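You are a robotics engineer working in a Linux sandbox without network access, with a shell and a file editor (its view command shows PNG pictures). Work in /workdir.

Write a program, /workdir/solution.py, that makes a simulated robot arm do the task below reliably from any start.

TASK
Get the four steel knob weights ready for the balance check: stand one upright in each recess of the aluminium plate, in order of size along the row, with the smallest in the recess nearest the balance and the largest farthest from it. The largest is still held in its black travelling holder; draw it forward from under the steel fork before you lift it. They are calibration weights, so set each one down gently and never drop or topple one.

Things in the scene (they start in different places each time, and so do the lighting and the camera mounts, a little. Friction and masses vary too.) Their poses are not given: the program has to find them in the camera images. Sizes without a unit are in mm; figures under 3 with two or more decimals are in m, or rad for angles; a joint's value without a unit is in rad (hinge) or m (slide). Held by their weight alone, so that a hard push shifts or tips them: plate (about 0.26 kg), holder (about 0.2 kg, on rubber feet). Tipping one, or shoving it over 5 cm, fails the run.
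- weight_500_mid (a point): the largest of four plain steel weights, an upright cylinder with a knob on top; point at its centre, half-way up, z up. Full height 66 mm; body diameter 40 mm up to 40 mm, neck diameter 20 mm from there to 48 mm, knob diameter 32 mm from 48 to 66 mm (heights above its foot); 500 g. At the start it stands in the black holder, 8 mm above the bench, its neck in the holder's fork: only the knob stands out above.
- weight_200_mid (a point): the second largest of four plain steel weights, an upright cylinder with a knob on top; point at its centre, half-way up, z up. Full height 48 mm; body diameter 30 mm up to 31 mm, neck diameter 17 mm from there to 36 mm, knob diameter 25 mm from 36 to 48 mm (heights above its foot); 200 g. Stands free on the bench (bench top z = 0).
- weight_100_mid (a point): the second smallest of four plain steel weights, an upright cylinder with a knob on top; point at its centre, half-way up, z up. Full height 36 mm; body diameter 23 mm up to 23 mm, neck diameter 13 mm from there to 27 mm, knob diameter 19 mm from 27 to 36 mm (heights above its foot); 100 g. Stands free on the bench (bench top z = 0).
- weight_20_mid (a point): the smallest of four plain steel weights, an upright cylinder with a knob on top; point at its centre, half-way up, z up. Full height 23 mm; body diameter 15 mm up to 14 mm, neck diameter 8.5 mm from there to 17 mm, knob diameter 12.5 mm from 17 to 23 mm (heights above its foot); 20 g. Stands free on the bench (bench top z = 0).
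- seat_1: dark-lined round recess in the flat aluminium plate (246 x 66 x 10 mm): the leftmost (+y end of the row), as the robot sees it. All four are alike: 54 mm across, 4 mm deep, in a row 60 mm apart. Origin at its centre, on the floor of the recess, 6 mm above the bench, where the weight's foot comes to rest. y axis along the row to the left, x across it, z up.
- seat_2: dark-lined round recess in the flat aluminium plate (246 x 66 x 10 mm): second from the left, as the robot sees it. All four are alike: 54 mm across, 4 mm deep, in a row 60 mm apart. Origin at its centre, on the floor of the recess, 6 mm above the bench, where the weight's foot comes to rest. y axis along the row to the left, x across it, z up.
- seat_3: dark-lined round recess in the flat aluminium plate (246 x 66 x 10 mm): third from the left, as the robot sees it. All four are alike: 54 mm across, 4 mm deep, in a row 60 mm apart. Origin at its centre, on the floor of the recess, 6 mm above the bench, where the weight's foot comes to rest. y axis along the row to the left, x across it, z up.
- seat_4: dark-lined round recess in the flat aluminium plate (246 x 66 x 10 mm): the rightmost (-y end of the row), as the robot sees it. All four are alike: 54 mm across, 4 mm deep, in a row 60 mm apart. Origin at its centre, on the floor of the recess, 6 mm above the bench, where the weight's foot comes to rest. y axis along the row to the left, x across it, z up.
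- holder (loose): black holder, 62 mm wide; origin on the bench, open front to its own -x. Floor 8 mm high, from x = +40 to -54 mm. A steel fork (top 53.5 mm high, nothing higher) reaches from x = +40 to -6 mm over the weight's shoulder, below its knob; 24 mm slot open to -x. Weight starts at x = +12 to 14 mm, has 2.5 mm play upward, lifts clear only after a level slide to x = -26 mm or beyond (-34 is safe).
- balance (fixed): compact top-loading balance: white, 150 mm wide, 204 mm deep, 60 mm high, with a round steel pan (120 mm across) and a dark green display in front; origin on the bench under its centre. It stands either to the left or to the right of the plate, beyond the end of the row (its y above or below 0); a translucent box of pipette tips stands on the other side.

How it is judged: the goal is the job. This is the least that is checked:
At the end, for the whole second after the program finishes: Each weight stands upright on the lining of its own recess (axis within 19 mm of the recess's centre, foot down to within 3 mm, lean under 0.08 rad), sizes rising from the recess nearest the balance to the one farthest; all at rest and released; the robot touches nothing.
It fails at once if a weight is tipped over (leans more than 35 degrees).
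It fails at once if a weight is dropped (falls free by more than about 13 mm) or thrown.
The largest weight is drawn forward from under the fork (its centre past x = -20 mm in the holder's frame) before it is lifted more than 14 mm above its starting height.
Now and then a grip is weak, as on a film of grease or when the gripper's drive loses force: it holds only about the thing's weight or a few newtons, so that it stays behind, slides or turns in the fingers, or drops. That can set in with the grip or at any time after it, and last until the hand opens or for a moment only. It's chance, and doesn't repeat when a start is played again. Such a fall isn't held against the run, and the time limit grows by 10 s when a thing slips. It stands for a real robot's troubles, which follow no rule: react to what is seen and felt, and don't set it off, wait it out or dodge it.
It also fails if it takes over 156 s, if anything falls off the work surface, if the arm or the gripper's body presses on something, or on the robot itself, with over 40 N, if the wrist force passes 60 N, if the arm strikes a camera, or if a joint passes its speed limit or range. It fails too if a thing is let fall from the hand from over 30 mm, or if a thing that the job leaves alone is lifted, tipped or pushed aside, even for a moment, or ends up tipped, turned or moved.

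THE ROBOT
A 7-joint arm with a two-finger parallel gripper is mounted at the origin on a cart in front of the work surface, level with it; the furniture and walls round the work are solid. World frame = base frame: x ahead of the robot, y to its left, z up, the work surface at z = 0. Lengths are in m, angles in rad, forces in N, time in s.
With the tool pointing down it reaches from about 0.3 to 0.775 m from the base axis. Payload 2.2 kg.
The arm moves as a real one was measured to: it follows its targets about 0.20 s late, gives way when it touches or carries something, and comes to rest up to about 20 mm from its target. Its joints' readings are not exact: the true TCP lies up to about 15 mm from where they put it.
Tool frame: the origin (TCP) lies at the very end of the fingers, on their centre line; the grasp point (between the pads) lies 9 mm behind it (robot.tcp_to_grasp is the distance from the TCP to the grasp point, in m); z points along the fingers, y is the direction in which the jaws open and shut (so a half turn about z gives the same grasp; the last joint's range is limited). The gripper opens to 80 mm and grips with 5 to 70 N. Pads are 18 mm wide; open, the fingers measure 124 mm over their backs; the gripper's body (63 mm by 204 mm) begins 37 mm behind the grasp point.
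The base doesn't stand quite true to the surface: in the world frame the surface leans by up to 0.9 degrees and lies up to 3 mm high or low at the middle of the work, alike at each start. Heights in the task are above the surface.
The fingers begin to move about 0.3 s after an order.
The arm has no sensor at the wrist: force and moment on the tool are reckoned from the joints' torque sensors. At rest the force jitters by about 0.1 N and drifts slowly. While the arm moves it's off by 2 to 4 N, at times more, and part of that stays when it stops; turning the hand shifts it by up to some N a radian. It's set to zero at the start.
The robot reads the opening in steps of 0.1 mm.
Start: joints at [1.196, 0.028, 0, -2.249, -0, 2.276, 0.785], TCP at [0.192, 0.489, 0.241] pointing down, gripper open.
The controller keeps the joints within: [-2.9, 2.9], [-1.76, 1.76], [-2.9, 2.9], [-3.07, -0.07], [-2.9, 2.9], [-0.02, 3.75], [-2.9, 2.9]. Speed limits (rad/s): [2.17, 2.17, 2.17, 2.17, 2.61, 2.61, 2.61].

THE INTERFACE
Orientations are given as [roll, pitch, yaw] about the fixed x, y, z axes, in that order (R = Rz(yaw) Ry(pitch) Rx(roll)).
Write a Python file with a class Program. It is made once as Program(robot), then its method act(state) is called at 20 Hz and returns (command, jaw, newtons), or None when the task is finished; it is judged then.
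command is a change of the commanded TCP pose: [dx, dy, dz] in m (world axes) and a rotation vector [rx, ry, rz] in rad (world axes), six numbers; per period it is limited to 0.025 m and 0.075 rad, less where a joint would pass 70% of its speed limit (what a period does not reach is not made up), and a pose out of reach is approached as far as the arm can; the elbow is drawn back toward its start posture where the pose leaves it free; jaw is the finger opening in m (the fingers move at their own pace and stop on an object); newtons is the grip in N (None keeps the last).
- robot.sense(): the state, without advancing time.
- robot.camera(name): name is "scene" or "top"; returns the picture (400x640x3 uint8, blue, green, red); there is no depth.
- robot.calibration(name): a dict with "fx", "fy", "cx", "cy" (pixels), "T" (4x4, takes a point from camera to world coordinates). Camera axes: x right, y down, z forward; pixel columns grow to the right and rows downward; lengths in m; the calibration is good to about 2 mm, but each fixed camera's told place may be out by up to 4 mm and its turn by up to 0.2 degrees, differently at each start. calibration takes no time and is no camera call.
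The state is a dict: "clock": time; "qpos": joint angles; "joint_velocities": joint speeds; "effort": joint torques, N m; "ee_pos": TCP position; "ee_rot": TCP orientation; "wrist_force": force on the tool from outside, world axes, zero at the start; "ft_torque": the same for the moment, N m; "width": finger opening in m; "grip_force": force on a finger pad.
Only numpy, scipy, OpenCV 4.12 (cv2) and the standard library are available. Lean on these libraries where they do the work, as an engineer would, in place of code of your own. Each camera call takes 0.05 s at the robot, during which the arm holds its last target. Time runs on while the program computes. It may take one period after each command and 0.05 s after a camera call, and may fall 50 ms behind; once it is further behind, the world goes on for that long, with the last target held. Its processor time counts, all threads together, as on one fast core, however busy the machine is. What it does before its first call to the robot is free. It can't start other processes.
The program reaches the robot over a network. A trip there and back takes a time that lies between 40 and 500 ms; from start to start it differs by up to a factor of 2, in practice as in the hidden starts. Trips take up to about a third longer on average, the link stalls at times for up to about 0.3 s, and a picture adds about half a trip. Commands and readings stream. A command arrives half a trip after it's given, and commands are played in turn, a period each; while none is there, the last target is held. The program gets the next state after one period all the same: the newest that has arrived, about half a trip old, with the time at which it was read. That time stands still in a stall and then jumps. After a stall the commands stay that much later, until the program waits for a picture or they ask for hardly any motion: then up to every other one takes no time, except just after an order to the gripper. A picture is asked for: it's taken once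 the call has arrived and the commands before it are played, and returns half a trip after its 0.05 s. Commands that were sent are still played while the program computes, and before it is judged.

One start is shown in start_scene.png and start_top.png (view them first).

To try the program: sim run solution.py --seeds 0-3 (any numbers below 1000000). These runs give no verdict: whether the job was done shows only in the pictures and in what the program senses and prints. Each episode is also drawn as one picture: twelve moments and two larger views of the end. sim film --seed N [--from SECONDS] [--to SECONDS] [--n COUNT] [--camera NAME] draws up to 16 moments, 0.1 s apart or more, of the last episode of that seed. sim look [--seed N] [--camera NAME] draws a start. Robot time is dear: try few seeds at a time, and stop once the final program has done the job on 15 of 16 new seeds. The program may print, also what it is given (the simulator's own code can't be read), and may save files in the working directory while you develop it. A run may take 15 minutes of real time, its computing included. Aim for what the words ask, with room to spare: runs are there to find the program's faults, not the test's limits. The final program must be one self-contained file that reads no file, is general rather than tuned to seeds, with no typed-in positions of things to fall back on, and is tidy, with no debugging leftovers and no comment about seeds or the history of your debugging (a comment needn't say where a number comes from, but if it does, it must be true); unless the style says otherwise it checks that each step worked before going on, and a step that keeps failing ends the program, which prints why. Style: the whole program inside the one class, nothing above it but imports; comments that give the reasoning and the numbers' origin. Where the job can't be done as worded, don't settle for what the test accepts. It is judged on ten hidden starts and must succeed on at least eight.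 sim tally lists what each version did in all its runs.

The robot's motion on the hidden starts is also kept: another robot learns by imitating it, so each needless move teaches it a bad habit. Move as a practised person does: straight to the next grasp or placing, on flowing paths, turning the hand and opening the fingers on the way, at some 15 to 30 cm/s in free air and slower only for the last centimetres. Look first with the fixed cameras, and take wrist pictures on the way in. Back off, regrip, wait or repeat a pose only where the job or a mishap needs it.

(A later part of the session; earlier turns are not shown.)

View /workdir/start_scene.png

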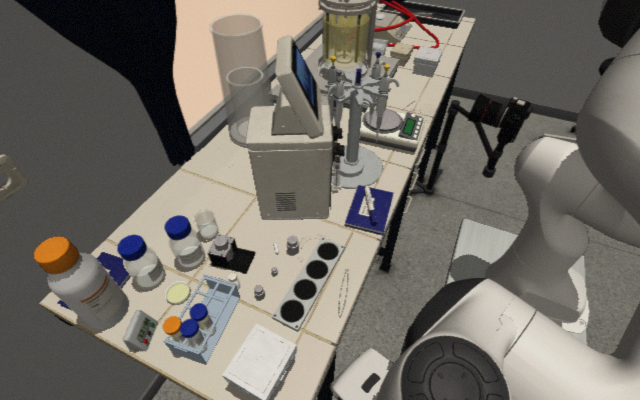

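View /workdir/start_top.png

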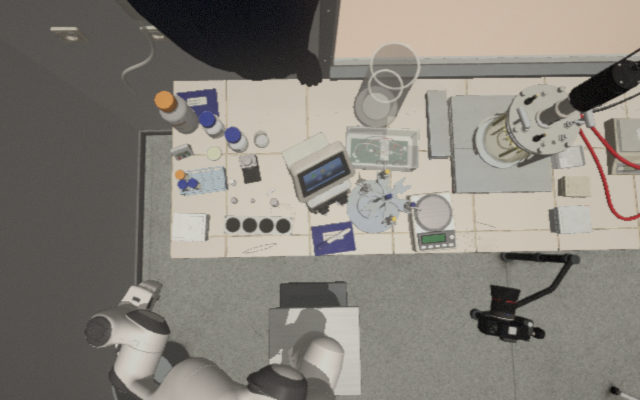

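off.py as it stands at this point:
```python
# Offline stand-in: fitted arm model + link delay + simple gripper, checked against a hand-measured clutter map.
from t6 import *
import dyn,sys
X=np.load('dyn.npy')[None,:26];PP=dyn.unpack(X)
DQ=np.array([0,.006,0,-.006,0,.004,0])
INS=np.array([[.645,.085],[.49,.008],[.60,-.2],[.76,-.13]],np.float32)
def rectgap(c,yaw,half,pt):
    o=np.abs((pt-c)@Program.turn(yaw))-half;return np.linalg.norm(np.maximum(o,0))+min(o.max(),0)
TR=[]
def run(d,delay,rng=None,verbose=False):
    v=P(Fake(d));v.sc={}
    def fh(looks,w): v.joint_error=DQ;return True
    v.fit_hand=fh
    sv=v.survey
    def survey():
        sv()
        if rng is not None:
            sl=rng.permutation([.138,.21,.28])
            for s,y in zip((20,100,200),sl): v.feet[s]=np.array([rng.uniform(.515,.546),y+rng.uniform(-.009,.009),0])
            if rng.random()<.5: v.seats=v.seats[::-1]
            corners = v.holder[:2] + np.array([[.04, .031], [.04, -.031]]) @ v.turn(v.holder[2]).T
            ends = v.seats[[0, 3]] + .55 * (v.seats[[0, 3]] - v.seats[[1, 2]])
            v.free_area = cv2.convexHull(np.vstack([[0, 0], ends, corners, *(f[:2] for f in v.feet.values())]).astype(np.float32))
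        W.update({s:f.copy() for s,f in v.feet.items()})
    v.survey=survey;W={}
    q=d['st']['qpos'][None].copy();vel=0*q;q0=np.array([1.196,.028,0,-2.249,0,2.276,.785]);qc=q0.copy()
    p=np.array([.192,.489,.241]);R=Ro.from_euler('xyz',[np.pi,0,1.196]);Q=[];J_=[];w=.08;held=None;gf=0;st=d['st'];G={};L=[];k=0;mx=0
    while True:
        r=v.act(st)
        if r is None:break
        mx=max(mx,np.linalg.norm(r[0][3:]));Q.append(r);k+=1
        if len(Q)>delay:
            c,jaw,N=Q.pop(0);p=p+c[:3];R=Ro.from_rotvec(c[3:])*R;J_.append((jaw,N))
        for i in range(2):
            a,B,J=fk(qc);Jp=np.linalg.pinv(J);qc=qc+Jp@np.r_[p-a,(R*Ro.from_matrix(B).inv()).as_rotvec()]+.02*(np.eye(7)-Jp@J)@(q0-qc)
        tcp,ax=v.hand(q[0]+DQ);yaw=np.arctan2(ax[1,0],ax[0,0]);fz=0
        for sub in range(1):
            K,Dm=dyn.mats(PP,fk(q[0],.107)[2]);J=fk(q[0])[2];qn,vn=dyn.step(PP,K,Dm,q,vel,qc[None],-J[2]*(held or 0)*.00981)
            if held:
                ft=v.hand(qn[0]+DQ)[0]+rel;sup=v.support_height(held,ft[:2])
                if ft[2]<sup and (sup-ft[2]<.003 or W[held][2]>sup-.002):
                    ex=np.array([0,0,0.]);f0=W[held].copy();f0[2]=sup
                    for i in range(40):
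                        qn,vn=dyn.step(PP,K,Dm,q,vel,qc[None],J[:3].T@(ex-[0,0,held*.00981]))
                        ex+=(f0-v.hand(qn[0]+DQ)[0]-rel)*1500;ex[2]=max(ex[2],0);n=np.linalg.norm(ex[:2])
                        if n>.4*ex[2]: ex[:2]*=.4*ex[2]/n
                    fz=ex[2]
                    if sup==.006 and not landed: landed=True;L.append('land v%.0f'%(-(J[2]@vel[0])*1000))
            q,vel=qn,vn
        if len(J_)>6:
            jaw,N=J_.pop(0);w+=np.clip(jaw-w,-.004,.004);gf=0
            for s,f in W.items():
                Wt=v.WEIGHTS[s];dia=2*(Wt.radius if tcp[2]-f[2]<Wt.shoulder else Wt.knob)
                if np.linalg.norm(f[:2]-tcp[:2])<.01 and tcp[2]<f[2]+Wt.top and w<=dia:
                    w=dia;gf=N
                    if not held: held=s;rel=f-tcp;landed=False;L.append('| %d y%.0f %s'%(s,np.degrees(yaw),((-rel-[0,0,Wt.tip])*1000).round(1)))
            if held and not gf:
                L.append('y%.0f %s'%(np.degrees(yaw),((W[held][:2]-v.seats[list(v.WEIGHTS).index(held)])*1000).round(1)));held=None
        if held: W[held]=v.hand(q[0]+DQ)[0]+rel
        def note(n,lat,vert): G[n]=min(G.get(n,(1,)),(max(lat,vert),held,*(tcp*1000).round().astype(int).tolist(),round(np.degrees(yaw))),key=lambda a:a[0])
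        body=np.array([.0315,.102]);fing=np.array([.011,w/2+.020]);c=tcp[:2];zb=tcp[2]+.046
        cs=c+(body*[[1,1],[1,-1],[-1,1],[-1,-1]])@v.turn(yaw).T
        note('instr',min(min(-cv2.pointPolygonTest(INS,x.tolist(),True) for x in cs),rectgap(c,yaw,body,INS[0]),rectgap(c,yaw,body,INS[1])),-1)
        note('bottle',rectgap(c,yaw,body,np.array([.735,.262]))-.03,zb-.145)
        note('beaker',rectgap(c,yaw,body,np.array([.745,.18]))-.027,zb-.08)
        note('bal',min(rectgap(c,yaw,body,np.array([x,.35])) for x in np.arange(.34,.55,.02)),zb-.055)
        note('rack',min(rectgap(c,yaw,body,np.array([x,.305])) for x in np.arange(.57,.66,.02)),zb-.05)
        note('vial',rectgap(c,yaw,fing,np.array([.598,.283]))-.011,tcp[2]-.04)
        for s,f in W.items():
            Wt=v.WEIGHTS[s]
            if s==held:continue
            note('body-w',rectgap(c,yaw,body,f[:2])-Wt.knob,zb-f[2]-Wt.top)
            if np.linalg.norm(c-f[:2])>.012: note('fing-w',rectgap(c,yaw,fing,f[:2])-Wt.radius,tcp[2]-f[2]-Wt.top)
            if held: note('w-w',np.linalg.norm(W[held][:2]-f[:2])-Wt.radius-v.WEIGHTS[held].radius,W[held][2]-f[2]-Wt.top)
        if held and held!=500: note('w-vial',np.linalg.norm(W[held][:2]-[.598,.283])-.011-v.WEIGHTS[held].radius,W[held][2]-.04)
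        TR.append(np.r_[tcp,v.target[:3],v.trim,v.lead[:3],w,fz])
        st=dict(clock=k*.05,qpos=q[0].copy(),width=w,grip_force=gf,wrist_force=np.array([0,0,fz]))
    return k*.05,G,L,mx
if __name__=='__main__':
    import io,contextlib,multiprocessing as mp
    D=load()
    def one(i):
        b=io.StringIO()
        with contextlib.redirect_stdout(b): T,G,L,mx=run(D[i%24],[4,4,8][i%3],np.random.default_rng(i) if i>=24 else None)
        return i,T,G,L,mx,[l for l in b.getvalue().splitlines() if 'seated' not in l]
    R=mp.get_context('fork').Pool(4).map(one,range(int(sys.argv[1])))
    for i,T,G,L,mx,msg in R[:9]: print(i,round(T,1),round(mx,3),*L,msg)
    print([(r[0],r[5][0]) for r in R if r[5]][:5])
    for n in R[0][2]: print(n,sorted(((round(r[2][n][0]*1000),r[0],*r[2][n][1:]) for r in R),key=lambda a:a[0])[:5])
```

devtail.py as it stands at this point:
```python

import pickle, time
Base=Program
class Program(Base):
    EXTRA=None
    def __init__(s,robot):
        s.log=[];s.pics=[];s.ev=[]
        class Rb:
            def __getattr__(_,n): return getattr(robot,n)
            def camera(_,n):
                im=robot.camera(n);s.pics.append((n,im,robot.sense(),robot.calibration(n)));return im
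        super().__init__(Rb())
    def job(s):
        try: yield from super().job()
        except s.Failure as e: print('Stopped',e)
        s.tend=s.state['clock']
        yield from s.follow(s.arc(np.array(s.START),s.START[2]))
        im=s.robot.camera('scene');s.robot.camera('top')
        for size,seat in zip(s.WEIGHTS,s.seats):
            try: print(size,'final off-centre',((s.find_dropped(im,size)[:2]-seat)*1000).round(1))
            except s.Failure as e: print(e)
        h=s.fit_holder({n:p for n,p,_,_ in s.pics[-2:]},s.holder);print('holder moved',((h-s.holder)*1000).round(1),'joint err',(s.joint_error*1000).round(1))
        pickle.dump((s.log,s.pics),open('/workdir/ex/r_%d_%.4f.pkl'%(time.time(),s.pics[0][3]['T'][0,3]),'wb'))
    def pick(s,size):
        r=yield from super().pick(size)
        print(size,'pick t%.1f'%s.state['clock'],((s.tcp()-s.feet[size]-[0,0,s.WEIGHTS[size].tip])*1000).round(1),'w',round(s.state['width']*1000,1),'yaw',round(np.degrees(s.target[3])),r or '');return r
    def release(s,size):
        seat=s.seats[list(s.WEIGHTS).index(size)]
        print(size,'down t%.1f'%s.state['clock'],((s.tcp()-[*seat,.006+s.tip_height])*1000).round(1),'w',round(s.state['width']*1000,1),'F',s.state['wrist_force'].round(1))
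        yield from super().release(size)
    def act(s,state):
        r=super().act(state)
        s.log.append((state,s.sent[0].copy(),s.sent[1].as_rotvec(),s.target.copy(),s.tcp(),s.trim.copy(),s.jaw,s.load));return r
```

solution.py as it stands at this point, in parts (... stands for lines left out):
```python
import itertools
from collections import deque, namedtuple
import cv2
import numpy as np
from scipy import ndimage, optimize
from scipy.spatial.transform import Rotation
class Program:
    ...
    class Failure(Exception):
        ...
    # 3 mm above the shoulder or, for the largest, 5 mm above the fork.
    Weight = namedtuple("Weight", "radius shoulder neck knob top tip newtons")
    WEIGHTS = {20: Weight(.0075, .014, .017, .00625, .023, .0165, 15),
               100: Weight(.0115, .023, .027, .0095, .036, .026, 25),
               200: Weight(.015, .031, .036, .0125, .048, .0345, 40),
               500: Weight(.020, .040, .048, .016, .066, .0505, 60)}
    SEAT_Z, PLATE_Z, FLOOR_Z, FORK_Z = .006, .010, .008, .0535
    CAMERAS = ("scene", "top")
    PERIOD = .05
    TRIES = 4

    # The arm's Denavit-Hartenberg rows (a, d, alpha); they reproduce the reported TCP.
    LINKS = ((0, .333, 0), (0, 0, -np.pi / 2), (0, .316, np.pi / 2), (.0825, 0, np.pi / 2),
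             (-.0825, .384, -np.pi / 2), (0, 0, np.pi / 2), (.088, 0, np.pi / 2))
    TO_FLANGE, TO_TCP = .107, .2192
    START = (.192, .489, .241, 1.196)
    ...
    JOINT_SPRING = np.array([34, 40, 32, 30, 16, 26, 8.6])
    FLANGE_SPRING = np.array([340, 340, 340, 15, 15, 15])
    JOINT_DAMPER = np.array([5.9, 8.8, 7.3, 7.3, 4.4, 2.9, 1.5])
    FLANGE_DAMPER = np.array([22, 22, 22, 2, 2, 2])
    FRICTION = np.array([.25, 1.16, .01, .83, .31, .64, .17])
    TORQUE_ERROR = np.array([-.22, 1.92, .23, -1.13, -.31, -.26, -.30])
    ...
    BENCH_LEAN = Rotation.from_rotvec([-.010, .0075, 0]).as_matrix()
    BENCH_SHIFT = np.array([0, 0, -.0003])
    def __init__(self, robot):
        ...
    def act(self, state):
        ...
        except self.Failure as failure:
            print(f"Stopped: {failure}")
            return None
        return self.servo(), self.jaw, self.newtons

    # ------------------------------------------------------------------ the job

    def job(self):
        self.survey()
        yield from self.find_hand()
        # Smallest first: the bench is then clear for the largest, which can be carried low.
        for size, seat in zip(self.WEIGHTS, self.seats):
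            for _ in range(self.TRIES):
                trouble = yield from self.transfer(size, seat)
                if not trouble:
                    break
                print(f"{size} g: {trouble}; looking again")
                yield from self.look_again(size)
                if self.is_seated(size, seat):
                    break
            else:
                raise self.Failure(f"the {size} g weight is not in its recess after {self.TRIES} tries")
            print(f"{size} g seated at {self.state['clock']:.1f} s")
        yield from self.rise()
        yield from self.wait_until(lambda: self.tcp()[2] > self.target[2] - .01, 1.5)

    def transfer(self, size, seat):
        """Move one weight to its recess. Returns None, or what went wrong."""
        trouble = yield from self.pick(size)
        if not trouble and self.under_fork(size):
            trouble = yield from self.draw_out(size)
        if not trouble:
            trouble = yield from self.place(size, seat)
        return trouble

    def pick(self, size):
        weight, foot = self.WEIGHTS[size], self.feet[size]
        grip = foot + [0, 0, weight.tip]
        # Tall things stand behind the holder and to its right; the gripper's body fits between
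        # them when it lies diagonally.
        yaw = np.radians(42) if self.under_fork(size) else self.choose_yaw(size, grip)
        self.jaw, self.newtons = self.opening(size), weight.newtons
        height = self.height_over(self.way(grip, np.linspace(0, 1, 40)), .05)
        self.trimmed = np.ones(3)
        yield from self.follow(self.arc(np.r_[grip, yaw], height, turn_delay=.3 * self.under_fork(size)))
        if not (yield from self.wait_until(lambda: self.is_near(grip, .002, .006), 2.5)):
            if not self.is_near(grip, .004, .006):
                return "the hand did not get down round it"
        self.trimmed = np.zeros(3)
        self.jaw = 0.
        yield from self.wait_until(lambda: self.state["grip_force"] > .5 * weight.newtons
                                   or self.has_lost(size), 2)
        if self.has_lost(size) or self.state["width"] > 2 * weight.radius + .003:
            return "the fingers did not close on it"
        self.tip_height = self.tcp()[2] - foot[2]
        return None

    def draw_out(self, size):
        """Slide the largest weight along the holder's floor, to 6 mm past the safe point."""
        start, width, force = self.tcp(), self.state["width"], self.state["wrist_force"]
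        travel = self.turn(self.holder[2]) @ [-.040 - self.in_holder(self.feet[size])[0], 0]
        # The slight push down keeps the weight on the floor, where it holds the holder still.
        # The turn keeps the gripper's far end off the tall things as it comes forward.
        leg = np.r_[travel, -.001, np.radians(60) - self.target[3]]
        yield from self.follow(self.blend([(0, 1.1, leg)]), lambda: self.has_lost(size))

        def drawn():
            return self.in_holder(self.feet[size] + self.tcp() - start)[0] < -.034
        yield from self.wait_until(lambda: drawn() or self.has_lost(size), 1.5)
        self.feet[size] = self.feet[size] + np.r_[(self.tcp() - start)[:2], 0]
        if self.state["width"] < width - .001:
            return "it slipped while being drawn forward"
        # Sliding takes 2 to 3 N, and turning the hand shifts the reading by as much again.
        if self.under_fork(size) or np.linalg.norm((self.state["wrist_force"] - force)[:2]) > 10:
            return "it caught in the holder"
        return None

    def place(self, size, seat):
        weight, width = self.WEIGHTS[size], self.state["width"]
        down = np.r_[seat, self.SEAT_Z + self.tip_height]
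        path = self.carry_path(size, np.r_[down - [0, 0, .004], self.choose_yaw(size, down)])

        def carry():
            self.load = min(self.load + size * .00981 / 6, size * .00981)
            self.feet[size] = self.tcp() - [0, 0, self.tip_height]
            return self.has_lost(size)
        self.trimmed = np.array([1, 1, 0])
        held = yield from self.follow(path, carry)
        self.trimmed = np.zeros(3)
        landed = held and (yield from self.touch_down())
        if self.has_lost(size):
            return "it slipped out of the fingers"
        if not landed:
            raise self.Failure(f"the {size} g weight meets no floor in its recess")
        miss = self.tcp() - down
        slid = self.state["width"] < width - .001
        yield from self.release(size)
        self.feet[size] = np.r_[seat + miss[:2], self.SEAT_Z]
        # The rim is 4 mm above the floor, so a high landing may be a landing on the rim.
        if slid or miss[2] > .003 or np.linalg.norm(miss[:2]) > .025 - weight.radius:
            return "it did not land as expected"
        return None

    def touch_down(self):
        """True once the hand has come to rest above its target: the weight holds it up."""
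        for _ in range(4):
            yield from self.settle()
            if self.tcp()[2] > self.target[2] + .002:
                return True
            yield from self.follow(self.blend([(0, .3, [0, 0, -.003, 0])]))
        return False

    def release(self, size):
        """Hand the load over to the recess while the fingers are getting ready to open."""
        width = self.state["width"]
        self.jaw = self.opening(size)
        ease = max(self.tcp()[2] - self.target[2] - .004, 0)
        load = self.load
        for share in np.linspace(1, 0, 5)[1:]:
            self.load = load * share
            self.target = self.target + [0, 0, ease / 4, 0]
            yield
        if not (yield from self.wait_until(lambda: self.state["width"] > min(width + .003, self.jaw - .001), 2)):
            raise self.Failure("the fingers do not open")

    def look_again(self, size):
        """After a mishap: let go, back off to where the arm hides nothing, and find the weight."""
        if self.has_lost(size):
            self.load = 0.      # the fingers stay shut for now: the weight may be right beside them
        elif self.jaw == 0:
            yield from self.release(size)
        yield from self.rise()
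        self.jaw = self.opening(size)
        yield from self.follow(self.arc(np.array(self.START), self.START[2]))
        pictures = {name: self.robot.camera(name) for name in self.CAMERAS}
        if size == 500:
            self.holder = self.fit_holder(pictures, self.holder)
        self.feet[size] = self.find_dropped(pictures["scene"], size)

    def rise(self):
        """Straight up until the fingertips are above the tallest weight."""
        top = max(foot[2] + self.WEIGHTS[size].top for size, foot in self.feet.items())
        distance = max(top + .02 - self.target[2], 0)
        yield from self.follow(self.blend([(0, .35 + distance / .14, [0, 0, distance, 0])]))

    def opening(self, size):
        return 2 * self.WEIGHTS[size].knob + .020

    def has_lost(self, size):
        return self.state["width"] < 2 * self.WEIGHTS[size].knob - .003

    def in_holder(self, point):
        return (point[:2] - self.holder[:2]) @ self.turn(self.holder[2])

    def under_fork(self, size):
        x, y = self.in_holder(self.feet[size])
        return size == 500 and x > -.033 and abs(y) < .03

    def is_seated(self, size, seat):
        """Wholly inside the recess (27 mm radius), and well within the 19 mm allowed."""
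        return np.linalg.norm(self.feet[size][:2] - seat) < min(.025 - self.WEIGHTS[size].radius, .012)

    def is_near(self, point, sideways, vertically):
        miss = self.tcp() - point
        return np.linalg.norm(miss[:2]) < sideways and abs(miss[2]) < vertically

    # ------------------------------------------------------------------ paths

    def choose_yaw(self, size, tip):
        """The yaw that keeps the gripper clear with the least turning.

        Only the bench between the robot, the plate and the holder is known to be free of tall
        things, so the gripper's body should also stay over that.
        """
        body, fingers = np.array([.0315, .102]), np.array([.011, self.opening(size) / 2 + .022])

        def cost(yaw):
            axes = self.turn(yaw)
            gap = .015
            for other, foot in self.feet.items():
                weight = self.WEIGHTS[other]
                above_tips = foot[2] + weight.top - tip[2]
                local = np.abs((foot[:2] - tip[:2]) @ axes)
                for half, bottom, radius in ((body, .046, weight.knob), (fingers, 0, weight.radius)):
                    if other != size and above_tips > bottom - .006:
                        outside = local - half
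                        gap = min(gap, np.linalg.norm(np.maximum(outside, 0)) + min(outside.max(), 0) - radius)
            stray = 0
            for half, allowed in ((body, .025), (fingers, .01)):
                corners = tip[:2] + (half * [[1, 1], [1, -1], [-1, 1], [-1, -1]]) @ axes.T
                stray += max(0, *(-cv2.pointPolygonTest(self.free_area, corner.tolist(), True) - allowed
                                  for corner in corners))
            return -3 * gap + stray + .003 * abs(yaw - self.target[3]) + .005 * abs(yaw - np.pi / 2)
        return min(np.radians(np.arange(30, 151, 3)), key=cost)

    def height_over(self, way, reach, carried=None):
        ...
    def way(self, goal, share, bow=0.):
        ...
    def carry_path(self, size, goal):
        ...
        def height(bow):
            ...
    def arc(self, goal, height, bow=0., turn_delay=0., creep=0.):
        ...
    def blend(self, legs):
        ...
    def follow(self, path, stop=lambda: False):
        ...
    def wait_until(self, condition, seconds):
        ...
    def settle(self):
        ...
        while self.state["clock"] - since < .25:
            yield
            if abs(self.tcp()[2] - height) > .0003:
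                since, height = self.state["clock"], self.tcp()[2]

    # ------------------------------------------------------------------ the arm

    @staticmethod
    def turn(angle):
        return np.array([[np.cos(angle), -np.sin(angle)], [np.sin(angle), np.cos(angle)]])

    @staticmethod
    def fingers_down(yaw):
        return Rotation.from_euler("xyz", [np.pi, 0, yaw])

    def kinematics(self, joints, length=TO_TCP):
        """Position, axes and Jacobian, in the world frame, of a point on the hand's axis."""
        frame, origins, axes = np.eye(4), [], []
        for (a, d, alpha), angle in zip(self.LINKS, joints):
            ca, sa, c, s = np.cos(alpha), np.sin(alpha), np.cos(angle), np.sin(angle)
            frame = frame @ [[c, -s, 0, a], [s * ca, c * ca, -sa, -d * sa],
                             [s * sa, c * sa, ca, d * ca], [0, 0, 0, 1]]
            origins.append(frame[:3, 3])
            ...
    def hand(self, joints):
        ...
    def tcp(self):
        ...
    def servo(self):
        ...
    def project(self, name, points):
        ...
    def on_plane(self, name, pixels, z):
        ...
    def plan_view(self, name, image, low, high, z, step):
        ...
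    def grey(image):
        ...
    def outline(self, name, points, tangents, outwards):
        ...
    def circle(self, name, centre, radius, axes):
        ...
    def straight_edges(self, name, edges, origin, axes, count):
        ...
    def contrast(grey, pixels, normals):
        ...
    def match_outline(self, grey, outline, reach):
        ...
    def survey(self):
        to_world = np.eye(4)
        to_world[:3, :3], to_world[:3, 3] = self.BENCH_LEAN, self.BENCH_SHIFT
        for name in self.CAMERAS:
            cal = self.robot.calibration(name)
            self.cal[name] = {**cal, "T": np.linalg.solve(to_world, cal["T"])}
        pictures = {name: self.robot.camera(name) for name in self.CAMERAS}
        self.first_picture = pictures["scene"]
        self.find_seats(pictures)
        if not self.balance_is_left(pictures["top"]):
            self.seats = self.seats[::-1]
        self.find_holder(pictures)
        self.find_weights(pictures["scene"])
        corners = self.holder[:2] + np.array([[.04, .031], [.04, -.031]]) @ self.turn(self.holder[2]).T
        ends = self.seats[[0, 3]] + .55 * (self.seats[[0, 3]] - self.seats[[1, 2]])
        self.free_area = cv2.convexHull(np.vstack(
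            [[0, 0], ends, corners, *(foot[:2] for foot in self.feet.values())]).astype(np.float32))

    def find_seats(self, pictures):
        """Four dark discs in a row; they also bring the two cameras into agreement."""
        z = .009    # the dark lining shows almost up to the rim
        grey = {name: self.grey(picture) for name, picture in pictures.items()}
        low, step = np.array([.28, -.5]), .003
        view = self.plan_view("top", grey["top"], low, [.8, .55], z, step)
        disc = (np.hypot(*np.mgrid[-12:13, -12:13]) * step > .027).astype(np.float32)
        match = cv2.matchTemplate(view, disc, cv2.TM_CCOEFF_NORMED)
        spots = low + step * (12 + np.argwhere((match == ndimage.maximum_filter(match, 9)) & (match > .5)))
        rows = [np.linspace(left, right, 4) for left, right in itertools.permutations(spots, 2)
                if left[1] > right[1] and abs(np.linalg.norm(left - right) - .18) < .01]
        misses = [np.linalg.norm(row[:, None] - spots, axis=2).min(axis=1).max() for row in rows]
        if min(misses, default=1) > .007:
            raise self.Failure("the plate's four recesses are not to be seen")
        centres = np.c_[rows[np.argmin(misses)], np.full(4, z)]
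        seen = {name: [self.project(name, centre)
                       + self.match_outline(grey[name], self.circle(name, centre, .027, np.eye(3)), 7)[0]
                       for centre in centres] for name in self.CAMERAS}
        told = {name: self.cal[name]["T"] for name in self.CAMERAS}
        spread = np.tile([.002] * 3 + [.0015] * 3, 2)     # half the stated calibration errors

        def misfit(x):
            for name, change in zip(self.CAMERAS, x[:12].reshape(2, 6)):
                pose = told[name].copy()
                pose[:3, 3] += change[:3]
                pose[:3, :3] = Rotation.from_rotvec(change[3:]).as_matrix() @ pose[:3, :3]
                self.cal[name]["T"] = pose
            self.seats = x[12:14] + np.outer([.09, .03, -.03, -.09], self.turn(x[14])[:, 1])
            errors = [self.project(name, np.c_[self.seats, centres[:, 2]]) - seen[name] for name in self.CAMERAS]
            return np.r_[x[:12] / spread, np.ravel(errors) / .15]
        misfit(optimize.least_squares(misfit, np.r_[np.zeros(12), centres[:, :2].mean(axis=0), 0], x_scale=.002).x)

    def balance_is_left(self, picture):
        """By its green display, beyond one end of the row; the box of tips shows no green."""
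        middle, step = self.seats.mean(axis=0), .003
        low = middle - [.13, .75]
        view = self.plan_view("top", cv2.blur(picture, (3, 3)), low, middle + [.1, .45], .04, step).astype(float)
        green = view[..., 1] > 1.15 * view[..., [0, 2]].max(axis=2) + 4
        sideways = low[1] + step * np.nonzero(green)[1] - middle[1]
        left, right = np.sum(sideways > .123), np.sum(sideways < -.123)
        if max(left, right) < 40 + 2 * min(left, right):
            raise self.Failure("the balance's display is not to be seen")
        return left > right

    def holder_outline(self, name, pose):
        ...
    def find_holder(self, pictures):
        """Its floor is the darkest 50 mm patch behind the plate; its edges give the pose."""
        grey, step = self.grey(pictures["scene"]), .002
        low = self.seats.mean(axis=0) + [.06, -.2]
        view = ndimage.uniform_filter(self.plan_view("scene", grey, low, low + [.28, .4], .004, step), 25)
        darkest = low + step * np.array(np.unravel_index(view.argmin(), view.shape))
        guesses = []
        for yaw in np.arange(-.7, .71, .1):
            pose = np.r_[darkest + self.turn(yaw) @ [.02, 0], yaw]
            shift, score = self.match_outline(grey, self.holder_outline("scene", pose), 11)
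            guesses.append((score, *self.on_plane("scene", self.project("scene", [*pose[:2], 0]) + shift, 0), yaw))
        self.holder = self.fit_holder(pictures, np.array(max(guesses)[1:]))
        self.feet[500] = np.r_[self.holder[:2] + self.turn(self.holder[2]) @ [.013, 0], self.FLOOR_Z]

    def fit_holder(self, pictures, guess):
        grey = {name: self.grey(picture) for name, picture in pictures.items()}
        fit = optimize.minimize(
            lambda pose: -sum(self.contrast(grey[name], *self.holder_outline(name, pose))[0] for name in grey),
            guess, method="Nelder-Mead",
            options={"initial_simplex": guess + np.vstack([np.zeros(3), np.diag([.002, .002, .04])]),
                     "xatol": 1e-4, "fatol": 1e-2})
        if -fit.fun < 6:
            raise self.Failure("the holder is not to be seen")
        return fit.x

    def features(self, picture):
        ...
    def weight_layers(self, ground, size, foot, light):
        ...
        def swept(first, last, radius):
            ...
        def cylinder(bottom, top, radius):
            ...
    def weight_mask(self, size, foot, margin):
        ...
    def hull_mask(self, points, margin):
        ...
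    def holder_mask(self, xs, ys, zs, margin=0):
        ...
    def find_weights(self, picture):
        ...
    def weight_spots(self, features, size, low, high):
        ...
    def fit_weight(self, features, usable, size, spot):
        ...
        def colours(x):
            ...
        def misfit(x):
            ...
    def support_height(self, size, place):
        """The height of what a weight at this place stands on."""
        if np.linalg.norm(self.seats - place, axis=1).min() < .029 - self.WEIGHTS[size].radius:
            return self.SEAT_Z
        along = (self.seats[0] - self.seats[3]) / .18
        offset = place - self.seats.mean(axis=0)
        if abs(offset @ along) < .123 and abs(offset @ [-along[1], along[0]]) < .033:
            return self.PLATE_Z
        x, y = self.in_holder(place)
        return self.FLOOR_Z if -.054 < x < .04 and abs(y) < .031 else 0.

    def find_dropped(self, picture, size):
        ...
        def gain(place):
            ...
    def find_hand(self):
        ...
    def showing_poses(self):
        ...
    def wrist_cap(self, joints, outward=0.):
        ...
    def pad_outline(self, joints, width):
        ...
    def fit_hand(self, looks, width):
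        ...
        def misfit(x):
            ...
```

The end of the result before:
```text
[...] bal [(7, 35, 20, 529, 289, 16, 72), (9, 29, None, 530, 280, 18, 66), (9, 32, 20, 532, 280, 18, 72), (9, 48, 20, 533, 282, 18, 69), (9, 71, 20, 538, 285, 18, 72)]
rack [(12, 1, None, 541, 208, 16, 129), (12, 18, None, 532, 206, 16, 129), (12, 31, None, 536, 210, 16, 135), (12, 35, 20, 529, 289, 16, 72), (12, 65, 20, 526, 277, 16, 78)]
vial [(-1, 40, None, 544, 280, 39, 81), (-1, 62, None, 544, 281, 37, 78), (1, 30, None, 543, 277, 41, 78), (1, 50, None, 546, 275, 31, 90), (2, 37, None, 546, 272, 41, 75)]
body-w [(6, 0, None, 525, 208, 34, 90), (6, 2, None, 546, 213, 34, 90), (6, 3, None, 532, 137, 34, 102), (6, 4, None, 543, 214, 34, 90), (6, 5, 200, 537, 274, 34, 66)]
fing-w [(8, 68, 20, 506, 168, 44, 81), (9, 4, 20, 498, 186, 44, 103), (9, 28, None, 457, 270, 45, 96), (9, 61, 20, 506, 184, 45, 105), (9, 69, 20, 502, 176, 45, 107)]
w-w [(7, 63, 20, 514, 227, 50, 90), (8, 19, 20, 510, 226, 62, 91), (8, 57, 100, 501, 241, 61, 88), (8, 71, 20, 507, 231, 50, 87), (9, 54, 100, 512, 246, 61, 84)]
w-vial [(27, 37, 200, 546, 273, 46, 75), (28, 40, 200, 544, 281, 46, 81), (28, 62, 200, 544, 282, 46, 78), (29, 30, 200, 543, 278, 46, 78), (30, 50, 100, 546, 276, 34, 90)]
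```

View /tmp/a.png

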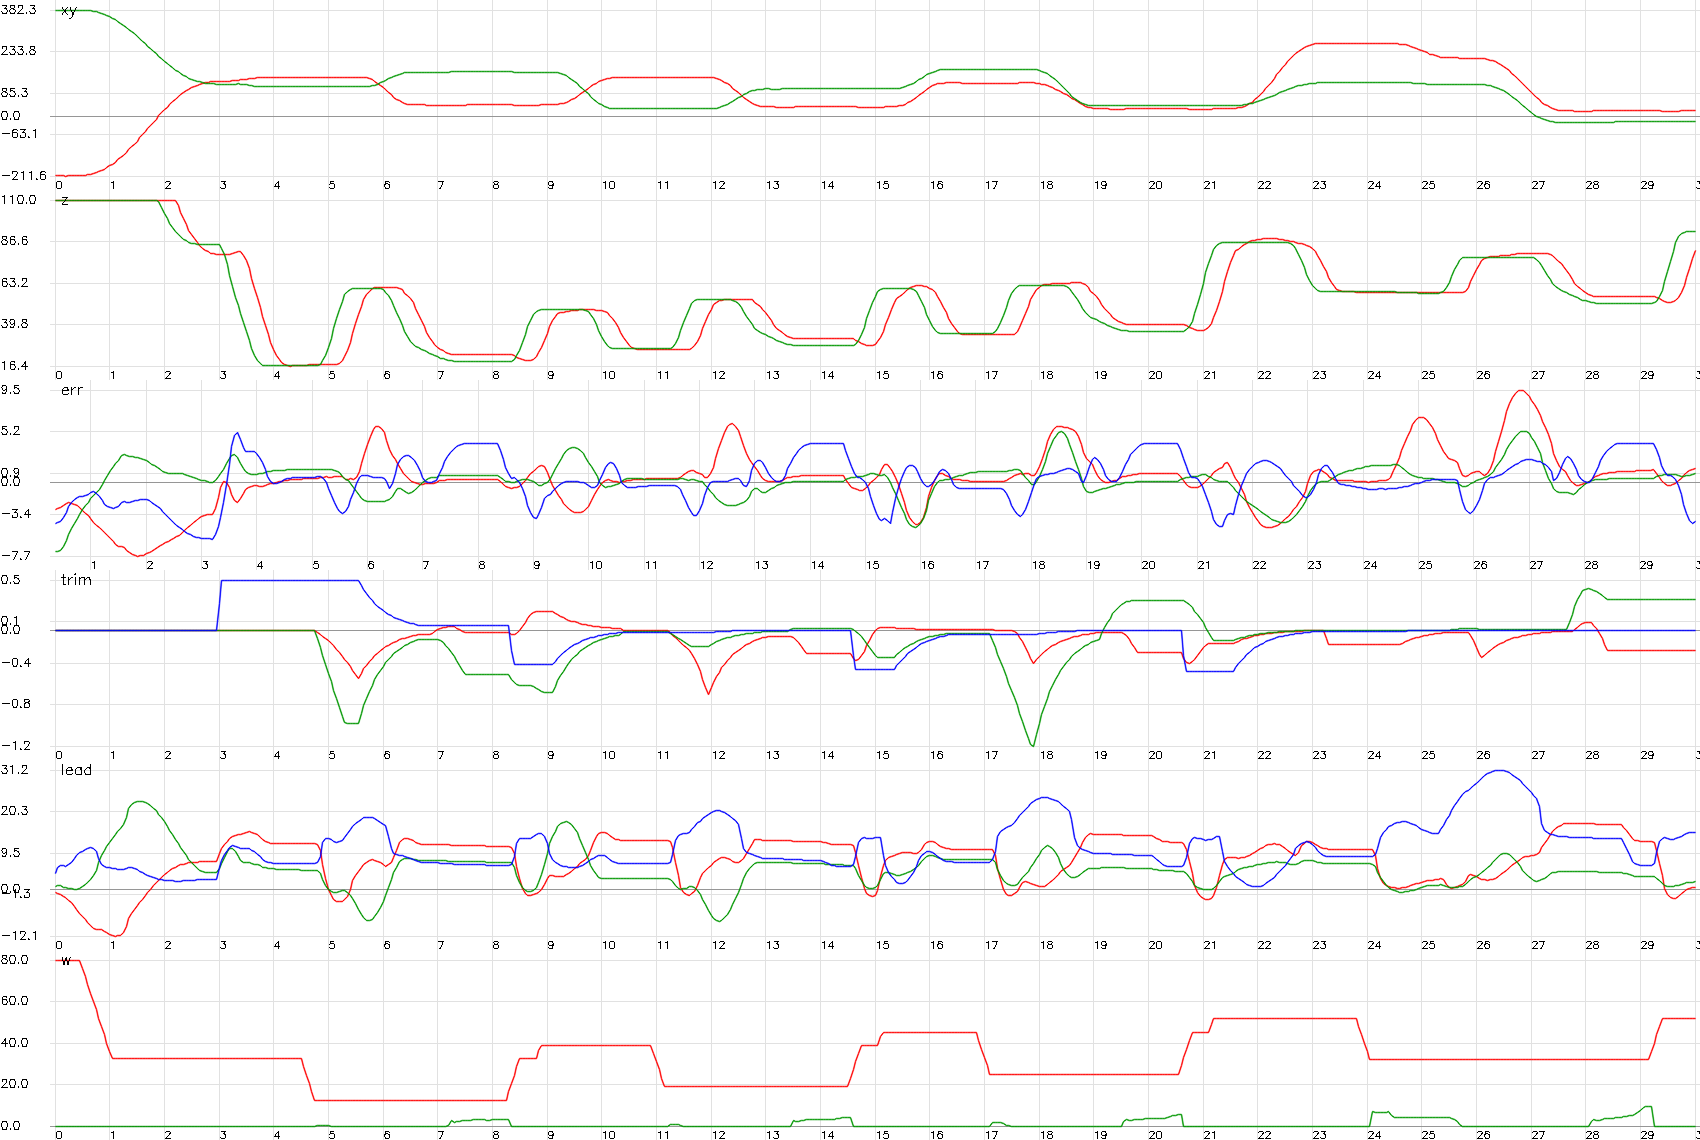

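```bash
cd /workdir; python3 - <<'E'
s=open('solution.py').read()
def R(a,b):
    global s
    assert a in s,a
    s=s.replace(a,b)
a=s.index("    def job(self):");b=s.index("    def opening(self")
s=s[:a]+'''    def job(self):
        self.survey()
        yield from self.find_hand()
        # Smallest first: the bench is then clear for the largest, which can be carried low.
        for size in self.WEIGHTS:
            for _ in range(self.TRIES):
                trouble = yield from self.transfer(size)
                if not trouble:
                    break
                print(f"{size} g: {trouble}; looking again")
                yield from self.look_again(size)
                if self.is_seated(size):
                    break
            else:
                raise self.Failure(f"the {size} g weight is not in its recess after {self.TRIES} tries")
            print(f"{size} g seated at {self.state['clock']:.1f} s")
        yield from self.rise()
        yield from self.wait_until(lambda: self.tcp()[2] > self.target[2] - .01, 1.5)

    def transfer(self, size):
        """Move one weight to its recess. Like its steps, returns None or what went wrong."""
        trouble = (yield from self.reach(size)) or (yield from self.grip(size))
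        if not trouble and self.under_fork(size):
            trouble = yield from self.draw_out(size)
        return trouble or (yield from self.place(size))

    def reach(self, size):
        weight, foot = self.WEIGHTS[size], self.feet[size]
        tip = foot + [0, 0, weight.tip]
        in_holder = size == 500 and foot[2] == self.FLOOR_Z
        yaw = self.holder_yaw(self.in_holder(foot)[0]) if in_holder else self.choose_yaw(size, tip)
        height = self.height_over(self.way(tip, np.linspace(0, 1, 40)), .05)
        self.jaw, self.newtons, self.trimmed = self.opening(size), weight.newtons, np.ones(3)
        yield from self.follow(self.arc(np.r_[tip, yaw], height, turn_delay=.3 * in_holder))
        # The readings are late, so the last 5 mm are behind the hand before the fingers move.
        yield from self.wait_until(lambda: self.is_near(tip, .002, .005), 2.5)
        self.trimmed = np.zeros(3)
        return None if self.is_near(tip, .004, .005) else "the hand did not get down round it"

    def grip(self, size):
        weight = self.WEIGHTS[size]
        for _ in range(self.TRIES):
            self.jaw = 0.
            yield from self.wait_until(lambda: self.state["width"] < 2 * weight.knob + .001, 2)
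            firm = yield from self.wait_until(lambda: self.state["grip_force"] > .5 * weight.newtons, .3)
            if self.has_lost(size) or self.state["width"] > 2 * weight.radius + .002:
                return "the fingers did not close on it"
            if firm:
                self.tip_height = self.tcp()[2] - self.feet[size][2]
                return None
            print(f"{size} g: the grip feels weak; gripping again")
            yield from self.release(size)
        return "the grip stays weak"

    def draw_out(self, size):
        """Slide the largest weight along the holder's floor, to 6 mm past the safe point."""
        start, width, force = self.tcp(), self.state["width"], self.state["wrist_force"]
        foot, end = self.feet[size], -.040
        travel = self.turn(self.holder[2]) @ [end - self.in_holder(foot)[0], 0]
        # The slight push down keeps the weight on the floor, where it holds the holder still.
        leg = np.r_[travel, -.001, self.holder_yaw(end) - self.target[3]]

        def slipped():
            self.feet[size] = foot + np.r_[(self.tcp() - start)[:2], 0]
            return self.state["width"] < width - .001
        yield from self.follow(self.blend([(0, 1.1, leg)]), slipped)
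        yield from self.wait_until(lambda: slipped() or not self.under_fork(size), 1.5)
        if slipped():
            return "it slipped while being drawn forward"
        # Sliding takes 2 to 4 N, and moving and turning the hand shift the reading by as much.
        if self.under_fork(size) or np.linalg.norm((self.state["wrist_force"] - force)[:2]) > 10:
            return "it caught in the holder"
        return None

    def place(self, size):
        weight, width = self.WEIGHTS[size], self.state["width"]
        down = np.r_[self.seat(size), self.SEAT_Z + self.tip_height]
        path = self.carry_path(size, np.r_[down - [0, 0, .004], self.choose_yaw(size, down)])

        def lost():
            self.load = min(self.load + size * .00981 / 6, size * .00981)     # taken up in 0.3 s
            self.feet[size] = self.tcp() - [0, 0, self.tip_height]
            return self.has_lost(size)
        self.trimmed = np.array([1, 1, 0])
        held = yield from self.follow(path, lost)
        self.trimmed = np.zeros(3)
        landed = held and (yield from self.touch_down())
        if self.has_lost(size):
            return "it slipped out of the fingers"
        if not landed:
            raise self.Failure(f"the {size} g weight meets no floor in its recess")
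        miss, shifted = self.tcp() - down, self.state["width"] < width - .001
        self.feet[size] = np.r_[self.tcp()[:2], self.SEAT_Z]
        yield from self.release(size)
        # The rim is 4 mm above the floor, so an early landing may be a landing on the rim.
        if shifted or miss[2] > .0025 or np.linalg.norm(miss[:2]) > .025 - weight.radius:
            return "it did not land as expected"
        return None

    def touch_down(self):
        """True once the hand has come to rest above its target: the weight holds it up."""
        for _ in range(4):
            yield from self.settle()
            if self.tcp()[2] > self.target[2] + .002:
                return True
            yield from self.follow(self.blend([(0, .4, [0, 0, -.003, 0])]))
            yield from itertools.repeat(None, 10)     # until the readings can show that step
        return False

    def release(self, size):
        """Hand the load over to the support while the fingers are getting ready to open."""
        width, load = self.state["width"], self.load
        ease = max(self.tcp()[2] - self.target[2] - .004, 0)
        self.jaw = self.opening(size)
        for share in (.75, .5, .25, 0):
            self.load = load * share
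            self.target = self.target + [0, 0, ease / 4, 0]
            yield
        if not (yield from self.wait_until(lambda: self.state["width"] > min(width + .003, self.jaw - .001), 2)):
            raise self.Failure("the fingers do not open")

    def look_again(self, size):
        """After a mishap: let go, back off to where the arm hides nothing, and find things anew."""
        if self.has_lost(size):
            self.load = 0.      # the fingers stay shut for now: the weight may be right beside them
        elif self.jaw == 0:
            yield from self.release(size)
        yield from self.rise()
        self.jaw = self.opening(size)
        yield from self.follow(self.arc(np.array(self.START), self.START[2]))
        pictures = {name: self.robot.camera(name) for name in self.CAMERAS}
        self.plate = self.fit_pose("plate", self.plate_outline, pictures, self.plate)
        self.holder = self.fit_pose("holder", self.holder_outline, pictures, self.holder)
        self.feet[size] = self.find_dropped(pictures["scene"], size)

    def rise(self):
        """Straight up until the fingertips are above the tallest weight."""
        distance = self.PLATE_Z + self.WEIGHTS[500].top + .015 - self.target[2]
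        if distance > 0:
            yield from self.follow(self.blend([(0, .35 + distance / .12, [0, 0, distance, 0])]))

    def seat(self, size):
        row = self.recesses(self.plate)
        return (row if self.balance_left else row[::-1])[list(self.WEIGHTS).index(size)]

    def recesses(self, plate):
        """Their centres, from left to right, for the plate's [x, y, yaw]."""
        return plate[:2] + np.outer([.09, .03, -.03, -.09], self.turn(plate[2])[:, 1])

'''+s[b:]
R('''    def is_seated(self, size, seat):''','''    def is_seated(self, size):''')
R('''        return np.linalg.norm(self.feet[size][:2] - seat) < min(.025 - self.WEIGHTS[size].radius, .012)''','''        off_centre = np.linalg.norm(self.feet[size][:2] - self.seat(size))
        return off_centre < min(.025 - self.WEIGHTS[size].radius, .012)''')
R('''    def choose_yaw(self''','''    @staticmethod
    def holder_yaw(x):
        """The yaw at x in the holder. Tall things stand behind the holder and to its right; the
        gripper's body, 204 mm long, fits between them when it lies diagonally."""
        return np.radians(np.interp(x, [-.040, .013], [60, 42]))

    def choose_yaw(self''')
R(".003 * abs(yaw - self.target[3]) + .005 * abs(yaw - np.pi / 2)",".012 * abs(yaw - self.target[3]) + .013 * abs(yaw - np.pi / 2)")
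R('''        self.find_seats(pictures)
        if not self.balance_is_left(pictures["top"]):
            self.seats = self.seats[::-1]
''','''        self.find_plate(pictures)
        self.balance_left = self.balance_is_left(pictures["top"])
''')
R('''        ends = self.seats[[0, 3]] + .55 * (self.seats[[0, 3]] - self.seats[[1, 2]])
''','''        ends = self.plate[:2] + np.outer([-.123, .123], self.turn(self.plate[2])[:, 1])
''')
R("def find_seats(self","def find_plate(self")
R("        z = .009    # the dark lining shows almost up to the rim\n","        z = self.LINING_Z\n")
R('''    CAMERAS = (''','''    LINING_Z = .009     # the height at which the two cameras agree on the dark lining's edge
    CAMERAS = (''')
R('''            self.seats = x[12:14] + np.outer([.09, .03, -.03, -.09], self.turn(x[14])[:, 1])
            errors = [self.project(name, np.c_[self.seats, centres[:, 2]]) - seen[name] for name in self.CAMERAS]
''','''            self.plate = x[12:]
            model = np.c_[self.recesses(self.plate), centres[:, 2]]
            errors = [self.project(name, model) - seen[name] for name in self.CAMERAS]
''')
s=s.replace("self.seats.mean(axis=0)","self.plate[:2]")
R('''    def balance_is_left(''','''    def plate_outline(self, name, pose):
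        circles = [self.circle(name, np.r_[centre, self.LINING_Z], .027, np.eye(3)) for centre in self.recesses(pose)]
        return [np.vstack(part) for part in zip(*circles)]

    def balance_is_left(''')
R("self.holder = self.fit_holder(pictures, np.array(max(guesses)[1:]))",'self.holder = self.fit_pose("holder", self.holder_outline, pictures, np.array(max(guesses)[1:]))')
R('''    def fit_holder(self, pictures, guess):
''','''    def fit_pose(self, thing, outline, pictures, guess):
        """The [x, y, yaw] near `guess` at which a dark outline best fits both pictures."""
''')
R("*self.holder_outline(name, pose))[0] for name","*outline(name, pose))[0] for name")
R('raise self.Failure("the holder is not to be seen")','raise self.Failure(f"the {thing} is not to be seen")')
R('''        if np.linalg.norm(self.seats - place, axis=1).min() <''','''        if np.linalg.norm(self.recesses(self.plate) - place, axis=1).min() <''')
R('''        along = (self.seats[0] - self.seats[3]) / .18
        offset = place - self.plate[:2]
        if abs(offset @ along) < .123 and abs(offset @ [-along[1], along[0]]) < .033:
''','''        if np.all(np.abs((place - self.plate[:2]) @ self.turn(self.plate[2])) < [.033, .123]):
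''')
open('solution.py','w').write(s)
s=open('off.py').read()
R("v.seats=v.seats[::-1]","v.balance_left=not v.balance_left")
R("ends = v.seats[[0, 3]] + .55 * (v.seats[[0, 3]] - v.seats[[1, 2]])","ends = v.plate[:2] + np.outer([-.123, .123], v.turn(v.plate[2])[:, 1])")
R("v.seats[list(v.WEIGHTS).index(held)]","v.seat(held)")
s+="    print(sorted(int(r[3][0].split()[2][1:]) for r in R))\n"
open('off.py','w').write(s)
s=open('devtail.py').read()
R("        for size,seat in zip(s.WEIGHTS,s.seats):\n","        for size in s.WEIGHTS:\n            seat=s.seat(size)\n")
R("s.fit_holder({","s.fit_pose('holder',s.holder_outline,{")
R("        pickle.dump","        print('plate moved',((s.fit_pose('plate',s.plate_outline,{n:p for n,p,_,_ in s.pics[-2:]},s.plate)-s.plate)*1000).round(1))\n        pickle.dump")
R("def pick(","def grip(");R("super().pick(","super().grip(");R("s.seats[list(s.WEIGHTS).index(size)]","s.seat(size)")
R("s.log=[];","s.tip_height=0;s.log=[];")
open('devtail.py','w').write(s)
E
OMP_NUM_THREADS=1 python3 off.py 72 | cut -c1-330 | tail -12; cat solution.py devtail.py > dev.py; for s in 20 25 52 70; do sim run dev.py --seeds $s | grep -v seated; done
```

```text
[]
instr [(9, 60, None, 546, 144, 30, 78), (11, 19, None, 537, 123, 46, 91), (13, 59, None, 527, 132, 28, 84), (14, 62, None, 538, 142, 21, 81), (17, 58, None, 542, 134, 18, 90)]
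bottle [(16, 9, None, 660, 226, 79, 48), (16, 33, None, 660, 226, 79, 47), (16, 57, None, 660, 226, 79, 48), (17, 18, 500, 593, 236, 78, 71), (17, 42, 500, 593, 236, 78, 71)]
beaker [(23, 14, 500, 629, 194, 57, 42), (23, 62, 500, 629, 194, 57, 42), (24, 0, 500, 645, 205, 58, 42), (24, 1, 500, 661, 224, 58, 42), (24, 2, 500, 656, 215, 58, 42)]
bal [(7, 35, 20, 529, 289, 16, 72), (9, 29, None, 530, 280, 18, 66), (9, 48, 20, 533, 282, 18, 72), (9, 71, 20, 538, 285, 18, 72), (10, 23, 20, 524, 278, 19, 72)]
rack [(12, 1, None, 541, 208, 16, 129), (12, 18, None, 532, 206, 16, 129), (12, 31, None, 536, 210, 16, 135), (12, 35, 20, 529, 289, 16, 72), (12, 40, None, 536, 219, 16, 126)]
vial [(-1, 40, None, 544, 280, 39, 81), (-1, 62, None, 544, 281, 37, 78), (1, 30, None, 543, 277, 41, 78), (1, 50, None, 546, 275, 31, 90), (2, 37, None, 546, 272, 41, 75)]
body-w [(6, 0, None, 525, 208, 34, 90), (6, 2, None, 546, 213, 34, 90), (6, 3, None, 532, 137, 34, 102), (6, 4, None, 543, 214, 34, 90), (6, 5, 200, 537, 274, 34, 66)]
fing-w [(8, 28, None, 457, 270, 44, 96), (9, 4, 20, 498, 186, 44, 103), (9, 61, 20, 506, 184, 45, 105), (9, 69, 20, 502, 176, 45, 107), (10, 24, None, 471, 168, 49, 89)]
w-w [(7, 63, 20, 514, 227, 50, 90), (8, 19, 20, 510, 226, 62, 91), (8, 57, 100, 501, 241, 61, 88), (8, 71, 20, 507, 231, 50, 85), (9, 54, 100, 512, 246, 61, 84)]
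w-vial [(27, 37, 200, 546, 273, 46, 75), (28, 40, 200, 544, 281, 46, 81), (28, 62, 200, 544, 282, 46, 78), (29, 30, 200, 543, 278, 46, 78), (30, 50, 100, 546, 276, 34, 90)]
[66, 72, 72, 72, 72, 72, 72, 72, 75, 75, 75, 75, 78, 78, 78, 78, 81, 81, 81, 81, 81, 81, 84, 84, 84, 84, 90, 90, 90, 90, 90, 90, 90, 90, 96, 96, 102, 102, 102, 102, 102, 105, 105, 105, 105, 105, 105, 111, 111, 111, 114, 114, 114, 114, 117, 117, 117, 120, 120, 120, 120, 120, 120, 120, 120, 123, 126, 126, 129, 129, 135, 138]
seed 20: ran (37.59 s, 1.96 s of it while the program computed)
  peaks (forces smoothed over 0.04 s; joint_speed as a share of its limit): {'wrist_N': 5.42, 'joint_speed': 0.56}
  printed:
    20 pick t6.2 [0.2 0.3 0.2] w 11.5 yaw 75 
    20 down t9.8 [ 2.1  0.5 -0.3] w 11.5 F [-3.2 -1.   4.6]
    100 pick t12.7 [ 1.1 -0.3 -0.9] w 18.1 yaw 108 
    100 down t15.5 [ 2.1  0.4 -0.1] w 18.1 F [-3.  -0.6  3.2]
    200 pick t18.5 [ 0.8 -0.5 -1.2] w 24.0 yaw 90 
    200 down t21.3 [ 2.3 -0.  -0. ] w 24.0 F [-2.8 -0.9  1.3]
    500 pick t25.4 [ 0.2  0.1 -2.3] w 31.0 yaw 42 
    500 down t29.9 [2.4 0.2 1.4] w 31.0 F [-4.8 -2.   2.4]
    20 final off-centre [ 2.5 -1.7]
    100 final off-centre [ 1.9 -0.4]
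    200 final off-centre [ 1.8 -1.3]
    500 final off-centre [ 2. -1.]
    holder moved [-0.2  0.4  3.2] joint err [ -0.7   5.1   0.8 -10.8   1.6  -4.4   0. ]
    plate moved [ 0.2  0.  -0.3]
seed 20 drawn, picture: /workdir/pics/film_32_20.png
1 run
seed 25: ran (37.43 s, 2.12 s of it while the program computed)
  peaks (forces smoothed over 0.04 s; joint_speed as a share of its limit): {'wrist_N': 5.6, 'joint_speed': 0.5}
  printed:
    20 pick t6.3 [ 0.2 -0.1  0.4] w 11.5 yaw 84 
    20 down t9.3 [ 1.4  0.8 -0.1] w 11.5 F [-0.1 -0.2  4.1]
    100 pick t12.3 [ 1.  -0.7 -1.4] w 18.1 yaw 84 
    100 down t15.3 [2.  0.9 0.2] w 18.1 F [-1.5  1.2  3. ]
    200 pick t18.4 [ 0.8 -0.1 -1.1] w 24.0 yaw 90 
    200 down t21.2 [2.2 1.9 0.3] w 24.0 F [-1.4 -0.1  3.9]
    500 pick t24.9 [ 0.4 -0.7 -1.7] w 31.0 yaw 42 
    500 down t29.3 [3.  0.8 0.2] w 31.0 F [-2.   0.6 -0.6]
    20 final off-centre [0.9 0.5]
    100 final off-centre [ 1.4 -0.3]
    200 final off-centre [2.1 0.6]
    500 final off-centre [2.3 1.6]
    holder moved [-0.1  1.   9.6] joint err [  0.9   6.    1.2 -13.4  -0.2  -5.2   0. ]
    plate moved [ 0.2 -0.1  2.5]
seed 25 drawn, picture: /workdir/pics/film_33_25.png
1 run
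seed 52: ran (36.21 s, 2.02 s of it while the program computed)
  peaks (forces smoothed over 0.04 s; joint_speed as a share of its limit): {'wrist_N': 5.91, 'joint_speed': 0.51}
  printed:
    20 pick t6.1 [ 1.7  0.7 -1.8] w 11.5 yaw 129 
    20 down t9.1 [ 2.3  0.5 -0.1] w 11.5 F [ 0.4 -1.   1.8]
    100 pick t12.6 [ 0.4 -0.1 -1.2] w 18.1 yaw 75 
    100 down t15.6 [ 2.   0.9 -0.1] w 18.1 F [ 0.7 -2.2  2. ]
    200 pick t18.6 [ 1.2 -1.4 -1. ] w 24.0 yaw 111 
    200 down t21.4 [1.4 1.2 0.1] w 24.0 F [-1.  -1.7 -1. ]
    500 pick t25.1 [-0.2  0.7 -2. ] w 31.0 yaw 42 
    500 down t29.3 [2.5 0.2 1.4] w 31.0 F [ 0.5 -1.5 -1.2]
    20 final off-centre [-8.3 -2.2]
    100 final off-centre [ 1.1 -1.1]
    200 final off-centre [0.5 0.6]
    500 final off-centre [ 2.  -1.2]
    holder moved [0. 0. 0.] joint err [ 0.2  7.5  2.2 -7.   1.8 -2.1  0. ]
    plate moved [ 0.2 -0.3 -1.3]
seed 52 drawn, picture: /workdir/pics/film_34_52.png
1 run
seed 70: ran (38.72 s, 1.68 s of it while the program computed)
  peaks (forces smoothed over 0.04 s; joint_speed as a share of its limit): {'wrist_N': 5.59, 'joint_speed': 0.53}
  printed:
    20 pick t7.0 [-2.1 -0.6 -0.1] w 11.5 yaw 72 
    20 down t10.2 [ 2.1  0.7 -0.3] w 11.5 F [-0.8  0.   2.1]
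    100 pick t13.8 [ 1.  -0.5 -1.4] w 18.2 yaw 57 
    100 down t16.5 [ 1.9  1.1 -0.2] w 18.1 F [-0.2  0.2  0.4]
    200 pick t19.9 [ 1.  -0.8 -1.2] w 24.0 yaw 102 
    200 down t22.7 [1.7 1.  0. ] w 24.0 F [-1.2 -0.8  0.2]
    500 pick t26.9 [-0.3  0.6 -2. ] w 31.0 yaw 42 
    500 down t31.5 [ 2.3 -0.1 -0.3] w 31.0 F [-0.4  0.7 -1.7]
    20 final off-centre [0.9 0.3]
    100 final off-centre [15.5 -8.2]
    200 final off-centre [ 4.2 -6. ]
    500 final off-centre [ 6.5 -8.3]
    holder moved [-0.1 -0.2 -7.2] joint err [ 3.5  9.4  6.3 -1.6  2.9  0.6  0. ]
    plate moved [ 0.3 -0.1  0.2]
seed 70 drawn, picture: /workdir/pics/film_35_70.png
1 run
```

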